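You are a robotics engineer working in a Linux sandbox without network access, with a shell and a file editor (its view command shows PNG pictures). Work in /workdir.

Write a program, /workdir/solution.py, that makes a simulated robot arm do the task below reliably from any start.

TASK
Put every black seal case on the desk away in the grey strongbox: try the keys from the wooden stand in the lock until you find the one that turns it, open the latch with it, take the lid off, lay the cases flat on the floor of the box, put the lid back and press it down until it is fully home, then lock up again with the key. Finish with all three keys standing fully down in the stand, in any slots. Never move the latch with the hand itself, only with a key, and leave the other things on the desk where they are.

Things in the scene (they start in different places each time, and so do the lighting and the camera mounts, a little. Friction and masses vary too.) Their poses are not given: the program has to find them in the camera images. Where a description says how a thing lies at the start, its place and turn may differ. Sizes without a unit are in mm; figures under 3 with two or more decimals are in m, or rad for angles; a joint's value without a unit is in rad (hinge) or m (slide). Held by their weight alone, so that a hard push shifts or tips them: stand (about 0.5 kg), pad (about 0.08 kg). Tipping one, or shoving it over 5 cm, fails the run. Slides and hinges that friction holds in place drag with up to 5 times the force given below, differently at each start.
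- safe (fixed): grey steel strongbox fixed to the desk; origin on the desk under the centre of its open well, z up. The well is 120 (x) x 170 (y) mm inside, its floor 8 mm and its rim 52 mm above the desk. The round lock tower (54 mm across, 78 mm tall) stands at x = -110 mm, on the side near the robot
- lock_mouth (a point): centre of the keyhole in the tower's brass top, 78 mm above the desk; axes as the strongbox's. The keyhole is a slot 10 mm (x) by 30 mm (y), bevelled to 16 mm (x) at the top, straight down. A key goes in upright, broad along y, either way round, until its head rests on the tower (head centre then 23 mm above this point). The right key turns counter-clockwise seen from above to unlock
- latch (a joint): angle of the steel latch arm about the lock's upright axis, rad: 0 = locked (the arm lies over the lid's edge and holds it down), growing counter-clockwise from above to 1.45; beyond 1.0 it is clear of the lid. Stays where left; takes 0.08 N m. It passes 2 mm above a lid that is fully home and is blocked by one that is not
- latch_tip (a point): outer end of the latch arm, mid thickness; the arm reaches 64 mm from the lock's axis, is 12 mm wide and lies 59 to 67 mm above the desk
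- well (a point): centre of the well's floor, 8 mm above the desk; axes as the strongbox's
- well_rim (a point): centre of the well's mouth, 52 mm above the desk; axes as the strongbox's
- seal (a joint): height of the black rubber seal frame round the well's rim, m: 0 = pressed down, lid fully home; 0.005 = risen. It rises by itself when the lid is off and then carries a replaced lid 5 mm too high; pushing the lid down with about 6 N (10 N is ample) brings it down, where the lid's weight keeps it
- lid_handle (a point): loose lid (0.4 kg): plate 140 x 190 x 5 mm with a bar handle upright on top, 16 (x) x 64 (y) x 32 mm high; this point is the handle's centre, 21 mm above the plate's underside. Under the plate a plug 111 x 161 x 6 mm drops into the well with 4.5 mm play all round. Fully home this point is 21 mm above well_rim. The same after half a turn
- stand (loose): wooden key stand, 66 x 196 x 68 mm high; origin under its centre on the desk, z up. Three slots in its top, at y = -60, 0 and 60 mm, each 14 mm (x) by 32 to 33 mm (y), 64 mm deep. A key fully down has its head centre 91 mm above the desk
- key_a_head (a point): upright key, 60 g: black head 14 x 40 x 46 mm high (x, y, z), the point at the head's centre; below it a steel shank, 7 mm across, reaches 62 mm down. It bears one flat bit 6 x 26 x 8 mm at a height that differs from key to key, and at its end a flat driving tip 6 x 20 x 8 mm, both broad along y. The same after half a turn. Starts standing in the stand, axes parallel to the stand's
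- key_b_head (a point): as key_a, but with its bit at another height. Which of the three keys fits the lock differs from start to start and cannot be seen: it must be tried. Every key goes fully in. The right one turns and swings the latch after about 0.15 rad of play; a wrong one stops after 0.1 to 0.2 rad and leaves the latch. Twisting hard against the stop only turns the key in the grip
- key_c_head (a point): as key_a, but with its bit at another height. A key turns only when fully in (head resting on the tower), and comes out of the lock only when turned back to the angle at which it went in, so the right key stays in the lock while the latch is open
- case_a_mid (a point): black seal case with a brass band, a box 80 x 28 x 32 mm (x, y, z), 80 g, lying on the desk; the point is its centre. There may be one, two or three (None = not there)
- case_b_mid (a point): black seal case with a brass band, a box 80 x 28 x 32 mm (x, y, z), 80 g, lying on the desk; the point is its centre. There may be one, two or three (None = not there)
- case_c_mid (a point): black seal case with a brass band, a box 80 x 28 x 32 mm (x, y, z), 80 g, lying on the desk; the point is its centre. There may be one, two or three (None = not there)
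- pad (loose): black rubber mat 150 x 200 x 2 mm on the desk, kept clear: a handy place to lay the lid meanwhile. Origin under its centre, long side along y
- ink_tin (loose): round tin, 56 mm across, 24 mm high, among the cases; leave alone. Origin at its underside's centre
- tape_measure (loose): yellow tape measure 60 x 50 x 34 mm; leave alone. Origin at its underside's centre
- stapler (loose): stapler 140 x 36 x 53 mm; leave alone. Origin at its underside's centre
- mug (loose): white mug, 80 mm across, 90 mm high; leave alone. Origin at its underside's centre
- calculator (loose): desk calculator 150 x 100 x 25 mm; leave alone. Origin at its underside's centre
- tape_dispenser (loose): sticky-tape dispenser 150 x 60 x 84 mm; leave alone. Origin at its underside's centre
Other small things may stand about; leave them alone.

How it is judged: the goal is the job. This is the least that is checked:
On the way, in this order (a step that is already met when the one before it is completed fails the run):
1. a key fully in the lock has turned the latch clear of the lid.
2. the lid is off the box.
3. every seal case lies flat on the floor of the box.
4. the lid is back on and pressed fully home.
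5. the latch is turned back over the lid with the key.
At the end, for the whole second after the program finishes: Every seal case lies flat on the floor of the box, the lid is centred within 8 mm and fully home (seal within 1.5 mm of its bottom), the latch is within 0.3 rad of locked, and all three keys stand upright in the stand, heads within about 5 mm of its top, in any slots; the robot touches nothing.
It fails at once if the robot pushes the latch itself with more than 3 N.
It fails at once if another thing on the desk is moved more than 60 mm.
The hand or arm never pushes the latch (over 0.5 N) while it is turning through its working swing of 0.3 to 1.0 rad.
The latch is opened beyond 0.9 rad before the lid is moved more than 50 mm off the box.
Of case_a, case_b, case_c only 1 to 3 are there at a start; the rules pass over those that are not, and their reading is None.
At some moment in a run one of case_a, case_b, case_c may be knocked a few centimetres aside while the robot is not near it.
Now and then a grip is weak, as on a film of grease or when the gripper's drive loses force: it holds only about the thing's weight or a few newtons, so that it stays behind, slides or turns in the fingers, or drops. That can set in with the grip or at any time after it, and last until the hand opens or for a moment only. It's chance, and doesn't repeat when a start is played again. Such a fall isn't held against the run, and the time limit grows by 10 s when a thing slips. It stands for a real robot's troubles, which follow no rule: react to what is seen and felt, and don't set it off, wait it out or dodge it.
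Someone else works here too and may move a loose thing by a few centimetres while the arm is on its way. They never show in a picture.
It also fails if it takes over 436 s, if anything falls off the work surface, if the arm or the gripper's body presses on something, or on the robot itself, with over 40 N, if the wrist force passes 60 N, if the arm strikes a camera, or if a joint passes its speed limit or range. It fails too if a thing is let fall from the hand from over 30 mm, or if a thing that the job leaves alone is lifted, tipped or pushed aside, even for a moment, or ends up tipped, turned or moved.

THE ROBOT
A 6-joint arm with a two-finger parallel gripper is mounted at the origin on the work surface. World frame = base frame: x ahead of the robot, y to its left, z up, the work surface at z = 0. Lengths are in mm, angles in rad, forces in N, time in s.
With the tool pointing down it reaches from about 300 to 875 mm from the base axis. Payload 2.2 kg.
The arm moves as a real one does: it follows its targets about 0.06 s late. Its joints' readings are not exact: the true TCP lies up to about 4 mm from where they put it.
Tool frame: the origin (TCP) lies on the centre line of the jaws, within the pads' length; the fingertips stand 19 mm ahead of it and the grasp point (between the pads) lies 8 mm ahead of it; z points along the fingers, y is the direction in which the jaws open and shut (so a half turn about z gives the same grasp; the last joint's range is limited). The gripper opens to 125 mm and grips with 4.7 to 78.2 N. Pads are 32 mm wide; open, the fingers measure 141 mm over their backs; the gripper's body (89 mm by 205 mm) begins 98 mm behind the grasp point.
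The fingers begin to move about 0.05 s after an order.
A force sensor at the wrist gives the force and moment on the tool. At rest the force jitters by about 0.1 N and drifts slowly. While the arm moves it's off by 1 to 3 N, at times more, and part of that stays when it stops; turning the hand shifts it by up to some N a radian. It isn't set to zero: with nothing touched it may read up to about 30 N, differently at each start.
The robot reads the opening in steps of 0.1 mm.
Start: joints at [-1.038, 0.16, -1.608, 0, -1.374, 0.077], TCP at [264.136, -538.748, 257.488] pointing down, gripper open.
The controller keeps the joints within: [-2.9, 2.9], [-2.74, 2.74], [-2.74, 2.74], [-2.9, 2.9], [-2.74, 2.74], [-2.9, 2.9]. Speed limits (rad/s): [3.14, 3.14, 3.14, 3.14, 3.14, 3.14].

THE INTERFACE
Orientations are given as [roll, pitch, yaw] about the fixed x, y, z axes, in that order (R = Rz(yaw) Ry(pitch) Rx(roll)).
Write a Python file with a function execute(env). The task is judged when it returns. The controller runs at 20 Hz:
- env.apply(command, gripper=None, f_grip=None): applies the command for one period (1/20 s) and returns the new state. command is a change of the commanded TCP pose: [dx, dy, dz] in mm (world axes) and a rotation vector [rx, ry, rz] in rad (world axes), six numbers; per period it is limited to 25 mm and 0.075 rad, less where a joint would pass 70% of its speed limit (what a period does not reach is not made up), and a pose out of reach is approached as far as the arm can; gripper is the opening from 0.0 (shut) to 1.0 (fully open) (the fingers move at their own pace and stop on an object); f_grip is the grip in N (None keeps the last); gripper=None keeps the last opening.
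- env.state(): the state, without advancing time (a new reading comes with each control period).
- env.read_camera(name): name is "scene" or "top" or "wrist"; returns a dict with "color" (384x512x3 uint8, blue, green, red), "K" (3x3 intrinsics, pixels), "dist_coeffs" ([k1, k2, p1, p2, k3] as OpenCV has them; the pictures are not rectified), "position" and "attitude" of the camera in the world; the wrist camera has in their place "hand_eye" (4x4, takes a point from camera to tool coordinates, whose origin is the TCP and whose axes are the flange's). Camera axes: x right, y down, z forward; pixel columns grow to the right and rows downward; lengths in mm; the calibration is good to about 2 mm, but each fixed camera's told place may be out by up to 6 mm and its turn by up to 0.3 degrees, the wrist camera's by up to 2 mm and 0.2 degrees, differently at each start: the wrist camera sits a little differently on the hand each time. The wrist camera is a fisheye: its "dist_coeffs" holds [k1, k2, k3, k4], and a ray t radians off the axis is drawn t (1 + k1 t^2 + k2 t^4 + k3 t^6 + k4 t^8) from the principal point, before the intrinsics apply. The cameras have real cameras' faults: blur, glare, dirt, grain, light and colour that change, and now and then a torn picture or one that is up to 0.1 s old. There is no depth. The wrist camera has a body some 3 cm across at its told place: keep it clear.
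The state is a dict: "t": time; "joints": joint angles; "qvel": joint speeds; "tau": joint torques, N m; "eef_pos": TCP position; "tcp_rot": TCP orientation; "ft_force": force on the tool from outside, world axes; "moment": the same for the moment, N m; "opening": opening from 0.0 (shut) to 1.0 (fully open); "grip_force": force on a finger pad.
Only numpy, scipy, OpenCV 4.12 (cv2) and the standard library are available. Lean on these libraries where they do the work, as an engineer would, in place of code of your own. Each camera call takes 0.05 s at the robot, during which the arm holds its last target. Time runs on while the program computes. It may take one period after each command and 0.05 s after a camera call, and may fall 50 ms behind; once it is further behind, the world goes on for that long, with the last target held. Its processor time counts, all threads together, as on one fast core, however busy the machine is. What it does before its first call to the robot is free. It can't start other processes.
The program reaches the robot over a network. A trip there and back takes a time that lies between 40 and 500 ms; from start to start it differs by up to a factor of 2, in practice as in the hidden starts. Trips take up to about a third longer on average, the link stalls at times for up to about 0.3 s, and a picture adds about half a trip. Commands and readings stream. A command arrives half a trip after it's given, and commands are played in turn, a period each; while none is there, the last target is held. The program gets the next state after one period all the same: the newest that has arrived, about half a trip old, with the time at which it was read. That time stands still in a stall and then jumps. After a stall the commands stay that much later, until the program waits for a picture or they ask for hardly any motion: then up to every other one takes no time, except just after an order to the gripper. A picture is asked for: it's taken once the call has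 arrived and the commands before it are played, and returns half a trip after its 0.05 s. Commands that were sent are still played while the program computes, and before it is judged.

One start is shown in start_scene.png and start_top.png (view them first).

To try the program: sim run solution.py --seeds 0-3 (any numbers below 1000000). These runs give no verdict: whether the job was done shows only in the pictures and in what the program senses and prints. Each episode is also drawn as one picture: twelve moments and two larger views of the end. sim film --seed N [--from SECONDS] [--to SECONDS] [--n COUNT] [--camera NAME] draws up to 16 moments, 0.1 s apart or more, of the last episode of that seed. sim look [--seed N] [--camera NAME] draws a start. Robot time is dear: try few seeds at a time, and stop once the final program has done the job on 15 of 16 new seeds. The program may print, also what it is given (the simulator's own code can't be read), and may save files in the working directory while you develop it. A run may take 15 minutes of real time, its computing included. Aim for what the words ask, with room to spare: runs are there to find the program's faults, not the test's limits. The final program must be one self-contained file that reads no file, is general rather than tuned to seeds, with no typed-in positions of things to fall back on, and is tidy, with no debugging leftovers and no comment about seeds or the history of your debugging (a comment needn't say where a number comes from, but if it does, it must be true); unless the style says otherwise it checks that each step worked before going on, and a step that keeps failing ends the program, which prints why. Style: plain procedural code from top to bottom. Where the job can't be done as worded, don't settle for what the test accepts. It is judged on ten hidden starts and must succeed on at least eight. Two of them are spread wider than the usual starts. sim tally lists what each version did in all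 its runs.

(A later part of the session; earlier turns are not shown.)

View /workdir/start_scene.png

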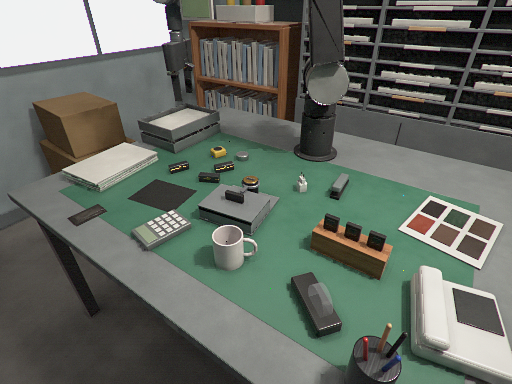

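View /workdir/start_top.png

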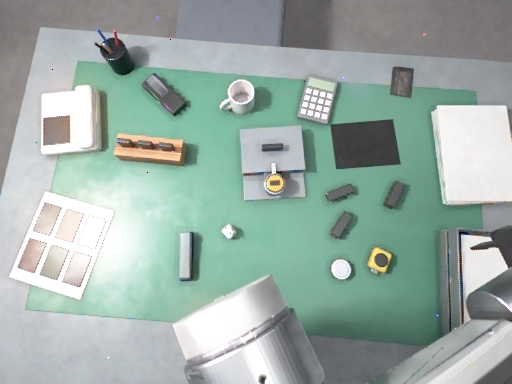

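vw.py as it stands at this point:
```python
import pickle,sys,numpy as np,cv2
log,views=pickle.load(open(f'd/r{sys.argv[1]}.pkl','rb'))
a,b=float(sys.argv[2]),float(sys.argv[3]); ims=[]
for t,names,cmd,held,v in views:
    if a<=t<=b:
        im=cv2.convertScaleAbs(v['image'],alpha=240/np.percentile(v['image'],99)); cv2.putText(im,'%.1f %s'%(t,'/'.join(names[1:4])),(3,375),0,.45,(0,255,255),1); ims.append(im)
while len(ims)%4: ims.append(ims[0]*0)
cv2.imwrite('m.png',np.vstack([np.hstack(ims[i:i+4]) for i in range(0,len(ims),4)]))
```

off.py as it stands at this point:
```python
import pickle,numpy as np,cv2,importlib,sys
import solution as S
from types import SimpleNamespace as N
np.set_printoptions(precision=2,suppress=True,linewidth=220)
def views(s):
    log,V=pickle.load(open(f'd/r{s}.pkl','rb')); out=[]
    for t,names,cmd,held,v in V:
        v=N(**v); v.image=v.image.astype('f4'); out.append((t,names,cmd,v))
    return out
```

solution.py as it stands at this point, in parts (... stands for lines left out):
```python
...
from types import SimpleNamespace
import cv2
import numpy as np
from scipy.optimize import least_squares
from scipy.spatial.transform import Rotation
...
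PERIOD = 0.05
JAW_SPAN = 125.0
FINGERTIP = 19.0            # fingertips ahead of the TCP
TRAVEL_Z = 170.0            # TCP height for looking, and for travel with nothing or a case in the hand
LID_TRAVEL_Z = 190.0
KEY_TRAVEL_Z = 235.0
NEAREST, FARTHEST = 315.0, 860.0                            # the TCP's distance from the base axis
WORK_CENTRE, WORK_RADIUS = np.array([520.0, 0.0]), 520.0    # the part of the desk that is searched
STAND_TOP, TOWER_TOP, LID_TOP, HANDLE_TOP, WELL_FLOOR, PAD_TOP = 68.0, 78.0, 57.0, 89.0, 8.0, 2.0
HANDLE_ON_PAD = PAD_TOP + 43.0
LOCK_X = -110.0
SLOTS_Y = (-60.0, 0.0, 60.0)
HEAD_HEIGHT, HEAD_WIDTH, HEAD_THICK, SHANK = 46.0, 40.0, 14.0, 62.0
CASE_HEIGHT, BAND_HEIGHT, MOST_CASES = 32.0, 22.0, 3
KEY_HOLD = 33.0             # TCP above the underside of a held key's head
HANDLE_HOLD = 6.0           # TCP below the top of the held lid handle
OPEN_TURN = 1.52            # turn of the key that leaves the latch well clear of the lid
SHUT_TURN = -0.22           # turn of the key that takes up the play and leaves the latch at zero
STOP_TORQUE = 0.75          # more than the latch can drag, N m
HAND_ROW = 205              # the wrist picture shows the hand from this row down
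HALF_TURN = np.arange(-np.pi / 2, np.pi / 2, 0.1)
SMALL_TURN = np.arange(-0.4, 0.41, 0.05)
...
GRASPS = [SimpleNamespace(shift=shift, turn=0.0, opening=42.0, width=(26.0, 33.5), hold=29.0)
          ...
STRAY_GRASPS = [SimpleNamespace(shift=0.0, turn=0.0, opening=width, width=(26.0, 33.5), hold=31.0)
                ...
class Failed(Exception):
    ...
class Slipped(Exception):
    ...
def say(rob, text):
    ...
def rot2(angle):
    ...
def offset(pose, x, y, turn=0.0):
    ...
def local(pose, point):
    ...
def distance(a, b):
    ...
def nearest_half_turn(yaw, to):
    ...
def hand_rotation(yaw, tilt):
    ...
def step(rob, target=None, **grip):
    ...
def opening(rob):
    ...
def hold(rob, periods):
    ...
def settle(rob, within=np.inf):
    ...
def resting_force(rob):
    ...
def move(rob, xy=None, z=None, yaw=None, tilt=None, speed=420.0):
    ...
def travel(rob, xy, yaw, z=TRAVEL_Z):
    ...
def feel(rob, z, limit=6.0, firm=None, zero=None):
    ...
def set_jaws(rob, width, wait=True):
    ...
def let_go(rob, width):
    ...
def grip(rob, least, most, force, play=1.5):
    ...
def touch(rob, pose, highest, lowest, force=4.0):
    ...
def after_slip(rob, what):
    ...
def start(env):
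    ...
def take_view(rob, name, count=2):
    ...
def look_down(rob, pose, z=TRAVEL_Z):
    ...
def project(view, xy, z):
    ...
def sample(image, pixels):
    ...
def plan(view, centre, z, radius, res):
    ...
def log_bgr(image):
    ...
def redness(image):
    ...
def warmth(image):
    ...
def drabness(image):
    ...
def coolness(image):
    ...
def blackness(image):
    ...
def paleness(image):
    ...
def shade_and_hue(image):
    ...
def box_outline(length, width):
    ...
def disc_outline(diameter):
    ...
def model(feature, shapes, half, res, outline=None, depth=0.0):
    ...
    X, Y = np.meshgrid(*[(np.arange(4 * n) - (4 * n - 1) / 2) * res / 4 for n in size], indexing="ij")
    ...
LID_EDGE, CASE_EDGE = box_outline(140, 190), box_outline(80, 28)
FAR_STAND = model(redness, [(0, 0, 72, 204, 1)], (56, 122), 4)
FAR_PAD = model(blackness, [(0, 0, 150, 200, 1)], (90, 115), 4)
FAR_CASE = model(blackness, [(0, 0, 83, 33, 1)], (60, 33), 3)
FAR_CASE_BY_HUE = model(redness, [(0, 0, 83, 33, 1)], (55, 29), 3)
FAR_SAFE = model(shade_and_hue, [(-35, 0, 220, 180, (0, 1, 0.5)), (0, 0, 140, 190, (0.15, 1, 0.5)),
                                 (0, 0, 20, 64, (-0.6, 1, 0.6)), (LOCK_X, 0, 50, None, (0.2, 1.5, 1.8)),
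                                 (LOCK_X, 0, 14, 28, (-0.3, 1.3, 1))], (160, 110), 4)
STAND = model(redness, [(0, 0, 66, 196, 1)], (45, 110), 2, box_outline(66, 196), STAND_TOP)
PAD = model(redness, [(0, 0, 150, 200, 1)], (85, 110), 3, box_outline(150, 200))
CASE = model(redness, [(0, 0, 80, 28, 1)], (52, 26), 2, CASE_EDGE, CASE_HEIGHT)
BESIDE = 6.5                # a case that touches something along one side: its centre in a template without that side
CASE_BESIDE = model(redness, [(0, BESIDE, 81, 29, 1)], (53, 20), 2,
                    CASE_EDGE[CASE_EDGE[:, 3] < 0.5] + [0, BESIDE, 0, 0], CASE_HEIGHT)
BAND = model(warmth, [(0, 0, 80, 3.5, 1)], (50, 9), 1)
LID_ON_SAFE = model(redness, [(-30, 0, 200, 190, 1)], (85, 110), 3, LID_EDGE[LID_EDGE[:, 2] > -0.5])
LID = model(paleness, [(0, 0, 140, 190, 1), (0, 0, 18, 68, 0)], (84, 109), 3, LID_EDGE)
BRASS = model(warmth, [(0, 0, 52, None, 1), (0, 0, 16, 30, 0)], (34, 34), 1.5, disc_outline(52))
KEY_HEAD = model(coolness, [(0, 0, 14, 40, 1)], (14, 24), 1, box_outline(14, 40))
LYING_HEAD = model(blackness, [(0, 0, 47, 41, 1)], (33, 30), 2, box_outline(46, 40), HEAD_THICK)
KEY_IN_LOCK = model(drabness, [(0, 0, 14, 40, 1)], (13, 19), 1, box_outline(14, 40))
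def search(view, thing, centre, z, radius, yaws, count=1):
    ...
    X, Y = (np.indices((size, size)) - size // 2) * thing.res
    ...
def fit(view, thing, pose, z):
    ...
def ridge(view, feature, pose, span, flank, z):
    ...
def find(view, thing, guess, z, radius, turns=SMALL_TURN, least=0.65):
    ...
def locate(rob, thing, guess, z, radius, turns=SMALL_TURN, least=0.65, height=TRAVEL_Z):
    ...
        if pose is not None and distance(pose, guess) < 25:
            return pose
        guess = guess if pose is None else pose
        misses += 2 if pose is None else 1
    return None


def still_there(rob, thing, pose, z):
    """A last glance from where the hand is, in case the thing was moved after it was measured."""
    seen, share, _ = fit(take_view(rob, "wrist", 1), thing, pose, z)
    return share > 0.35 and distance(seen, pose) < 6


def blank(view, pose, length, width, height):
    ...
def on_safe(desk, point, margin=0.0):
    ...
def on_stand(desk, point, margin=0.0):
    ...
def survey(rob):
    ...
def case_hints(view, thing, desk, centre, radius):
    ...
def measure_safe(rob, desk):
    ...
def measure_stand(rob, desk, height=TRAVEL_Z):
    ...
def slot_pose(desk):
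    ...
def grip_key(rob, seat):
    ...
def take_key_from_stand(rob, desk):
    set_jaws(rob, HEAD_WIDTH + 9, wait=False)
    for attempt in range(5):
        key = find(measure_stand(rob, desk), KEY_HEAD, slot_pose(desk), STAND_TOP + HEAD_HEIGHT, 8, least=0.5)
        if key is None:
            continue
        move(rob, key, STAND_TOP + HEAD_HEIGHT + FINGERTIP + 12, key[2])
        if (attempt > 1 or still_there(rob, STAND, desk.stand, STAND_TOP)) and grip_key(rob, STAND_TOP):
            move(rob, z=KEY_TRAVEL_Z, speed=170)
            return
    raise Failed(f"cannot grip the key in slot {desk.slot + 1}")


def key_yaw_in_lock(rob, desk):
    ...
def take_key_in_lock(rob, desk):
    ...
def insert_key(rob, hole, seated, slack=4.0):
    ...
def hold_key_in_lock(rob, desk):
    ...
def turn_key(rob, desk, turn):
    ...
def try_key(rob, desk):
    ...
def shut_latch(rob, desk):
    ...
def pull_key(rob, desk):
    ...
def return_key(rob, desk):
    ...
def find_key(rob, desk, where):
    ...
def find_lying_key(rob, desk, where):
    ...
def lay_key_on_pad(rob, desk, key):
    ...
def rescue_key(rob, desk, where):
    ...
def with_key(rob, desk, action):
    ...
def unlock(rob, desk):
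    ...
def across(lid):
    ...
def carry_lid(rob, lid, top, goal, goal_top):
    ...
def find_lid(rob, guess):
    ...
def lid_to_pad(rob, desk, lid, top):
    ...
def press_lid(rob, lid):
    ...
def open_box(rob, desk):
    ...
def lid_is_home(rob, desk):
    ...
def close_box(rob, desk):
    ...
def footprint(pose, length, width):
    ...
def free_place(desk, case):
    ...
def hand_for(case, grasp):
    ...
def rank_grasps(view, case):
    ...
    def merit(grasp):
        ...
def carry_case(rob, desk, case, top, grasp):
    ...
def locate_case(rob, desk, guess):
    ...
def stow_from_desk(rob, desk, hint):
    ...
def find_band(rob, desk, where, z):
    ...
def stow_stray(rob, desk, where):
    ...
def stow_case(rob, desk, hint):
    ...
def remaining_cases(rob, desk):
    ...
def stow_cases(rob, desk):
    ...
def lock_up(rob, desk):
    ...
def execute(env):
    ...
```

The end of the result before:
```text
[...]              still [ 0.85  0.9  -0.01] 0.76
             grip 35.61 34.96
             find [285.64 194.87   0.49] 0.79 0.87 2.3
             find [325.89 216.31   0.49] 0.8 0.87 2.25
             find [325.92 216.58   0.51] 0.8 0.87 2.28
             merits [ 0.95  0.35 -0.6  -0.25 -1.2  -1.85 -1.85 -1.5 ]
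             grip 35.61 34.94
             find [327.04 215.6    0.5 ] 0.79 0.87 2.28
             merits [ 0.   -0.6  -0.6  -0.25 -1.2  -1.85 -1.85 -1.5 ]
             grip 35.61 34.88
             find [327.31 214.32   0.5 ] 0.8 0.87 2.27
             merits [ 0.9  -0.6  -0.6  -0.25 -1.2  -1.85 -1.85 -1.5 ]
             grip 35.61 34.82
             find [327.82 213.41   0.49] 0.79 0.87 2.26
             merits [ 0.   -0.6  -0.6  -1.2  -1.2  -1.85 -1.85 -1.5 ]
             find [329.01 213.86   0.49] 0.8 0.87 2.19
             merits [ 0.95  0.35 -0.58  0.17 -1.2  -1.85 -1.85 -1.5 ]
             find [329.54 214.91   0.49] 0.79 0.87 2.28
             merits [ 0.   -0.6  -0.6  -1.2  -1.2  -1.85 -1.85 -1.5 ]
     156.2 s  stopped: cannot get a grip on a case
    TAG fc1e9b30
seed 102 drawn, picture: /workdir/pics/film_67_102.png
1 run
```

```bash
cd /workdir && python3 vw.py 102 0 100 && python3 - <<'P'
import cv2
m=cv2.imread('m.png'); print(m.shape)
P
ls d/*.pkl | tr '\n' ' '; grep -h -B1 "merits" all_runs.txt | grep find | awk '{print $(NF-2),$(NF-1),$NF}' | sort | tr '\n' ';'
```

View /workdir/m.png

```text
(1920, 2048, 3)
d/k6.pkl d/k8.pkl d/probe.pkl d/r0.pkl d/r102.pkl d/r11.pkl d/r18.pkl d/r20.pkl d/r30.pkl d/r31.pkl d/r32.pkl d/r33.pkl d/r34.pkl d/r35.pkl d/r40.pkl d/r41.pkl d/r42.pkl d/r43.pkl d/r44.pkl d/r45.pkl d/r6.pkl d/r8.pkl d/top0.pkl d/top1.pkl d/top10.pkl d/top11.pkl d/top12.pkl d/top13.pkl d/top14.pkl d/top15.pkl d/top16.pkl d/top17.pkl d/top18.pkl d/top19.pkl d/top2.pkl d/top20.pkl d/top21.pkl d/top22.pkl d/top23.pkl d/top3.pkl d/top4.pkl d/top5.pkl d/top6.pkl d/top7.pkl d/top8.pkl d/top9.pkl d/w0.pkl d/w11.pkl d/w18.pkl d/w20.pkl d/w6.pkl d/w8.pkl 0.79 0.87 2.24;0.79 0.87 2.26;0.79 0.87 2.28;0.79 0.87 2.28;0.8 0.87 2.19;0.8 0.87 2.24;0.8 0.87 2.27;0.8 0.87 2.28;0.82 0.76 0.29;0.82 0.96 -0.42;0.83 0.97 -0.43;0.88 0.83 0.03;0.89 0.77 -0.05;0.89 0.91 -0.24;0.94 0.74 -0.07;0.94 0.93 -0.3;0.95 0.79 0.07;0.95 0.96 -0.66;0.95 0.99 -0.7;0.96 0.73 0.02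;0.96 0.76 0.06;0.96 0.77 0.03;0.96 0.79 0.06;0.96 0.84 0.69;0.96 0.89 -0.84;0.96 0.89 -0.89;0.96 0.99 -0.77;0.97 0.86 -0.44;0.97 0.86 0.88;0.97 0.93 -0.75;0.97 0.94 -0.22;0.97 0.94 -0.65;0.98 0.99 -0.58;
```

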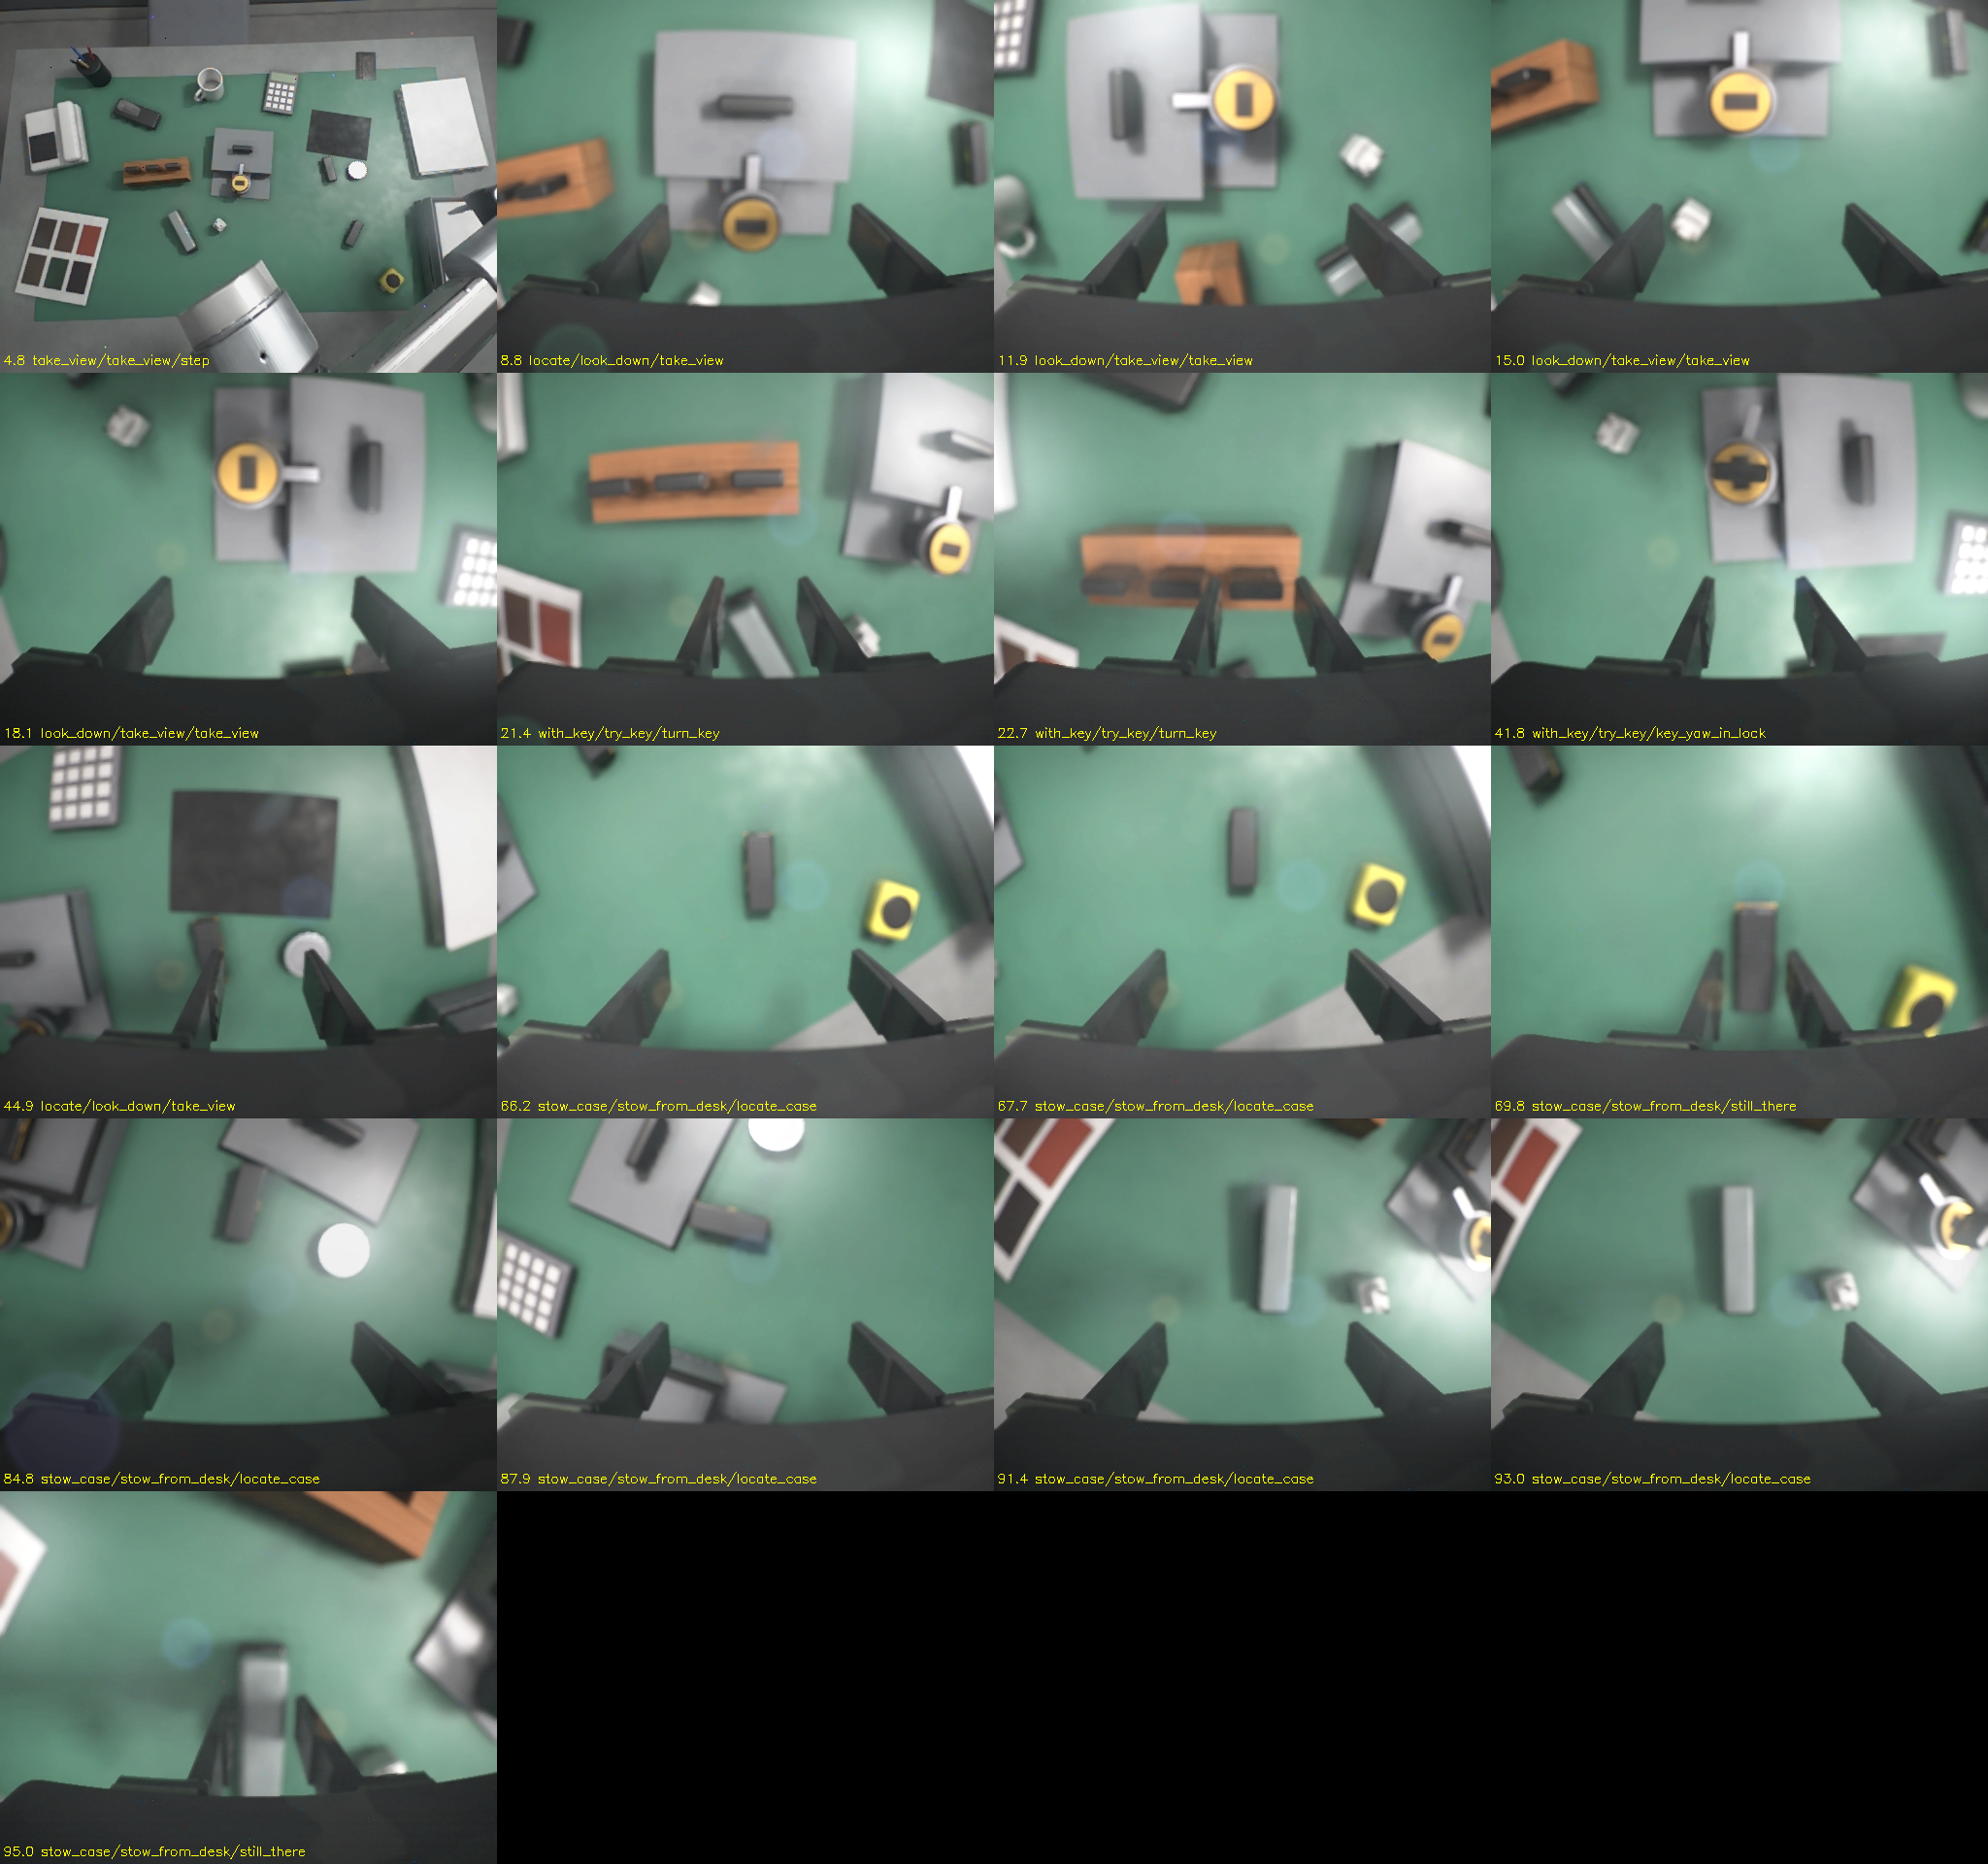

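```bash
cd /workdir && cat > cand.py <<'P'
from off import *
import glob
from multiprocessing import Pool
def dark(v,p):
    g=np.dstack(np.meshgrid(np.arange(-33,34,3.),np.arange(-9,10,3.)))
    ins=S.sample(v.image,S.project(v,g@S.rot2(p[2]).T+p[:2],32.))
    fl=S.plan(v,p,0.,70,2.); r=S.redness(fl); mat=fl[r<np.percentile(r,30)]
    return np.log(np.median(ins[...,1])+8)-np.log(np.median(mat[:,1])+8), np.median(S.warmth(ins))
def job(s):
    out=[]
    for t,names,cmd,v in views(s):
        if not v.fisheye or abs(cmd[2]-170)>5 or 'still_there' in names: continue
        c=v.pos[:2]
        for k,(th,yaws) in enumerate(((S.CASE,S.HALF_TURN),(S.CASE_BESIDE,np.r_[S.HALF_TURN,S.HALF_TURN+np.pi]))):
            for p,sc in S.search(v,th,c,32,120,yaws,4):
                if sc<(0.55,0.75)[k]: continue
                p,sh,sw=S.fit(v,th,p,32)
                if k: p=S.offset(p,0,S.BESIDE)
                if sh<0.55 or abs(sw)>2.5: continue
                px=S.project(v,p[None,:2],32.)[0]
                if px[1]>200: continue
                d,w=dark(v,p)
                g=np.dstack(np.meshgrid(np.arange(-75,75,1.),np.arange(-45,45,1.)))
                im=S.sample(v.image,S.project(v,g@S.rot2(p[2]).T+p[:2],32.)).astype('u1')
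                out.append((s,t,k,sc,sh,sw,d,w,S.distance(p,c),im,names[-4:]))
    return out
if __name__=='__main__':
    seeds=[int(f[3:-4]) for f in glob.glob('d/r[0-9]*.pkl')]
    R=sum(Pool(4).map(job,seeds),[]); pickle.dump(R,open('cand.pkl','wb')); print(len(R))
    for k in (0,1):
        ims=[]
        for r in sorted([r for r in R if r[2]==k],key=lambda r:-r[3]):
            im=np.vstack([r[9],np.zeros((26,150,3),'u1')]); cv2.rectangle(im,(35,31),(115,59),(0,0,255),1)
            cv2.putText(im,'%.2f %.2f %.1f d%.2f'%r[3:7],(1,101),0,.38,(0,255,255),1);cv2.putText(im,'s%d t%d r%d w%.2f'%(r[0],r[1],r[8],r[7]),(1,113),0,.38,(255,255,255),1); ims.append(im)
        print(k,len(ims)); ims=ims[-192:]
        while len(ims)%12: ims.append(ims[0]*0)
        cv2.imwrite(f'c{k}.png',np.vstack([np.hstack(ims[i:i+12]) for i in range(0,len(ims),12)]))
P
python3 cand.py
```

View /workdir/c0.png

View /workdir/c1.png

```text
744
0 205
1 539
```

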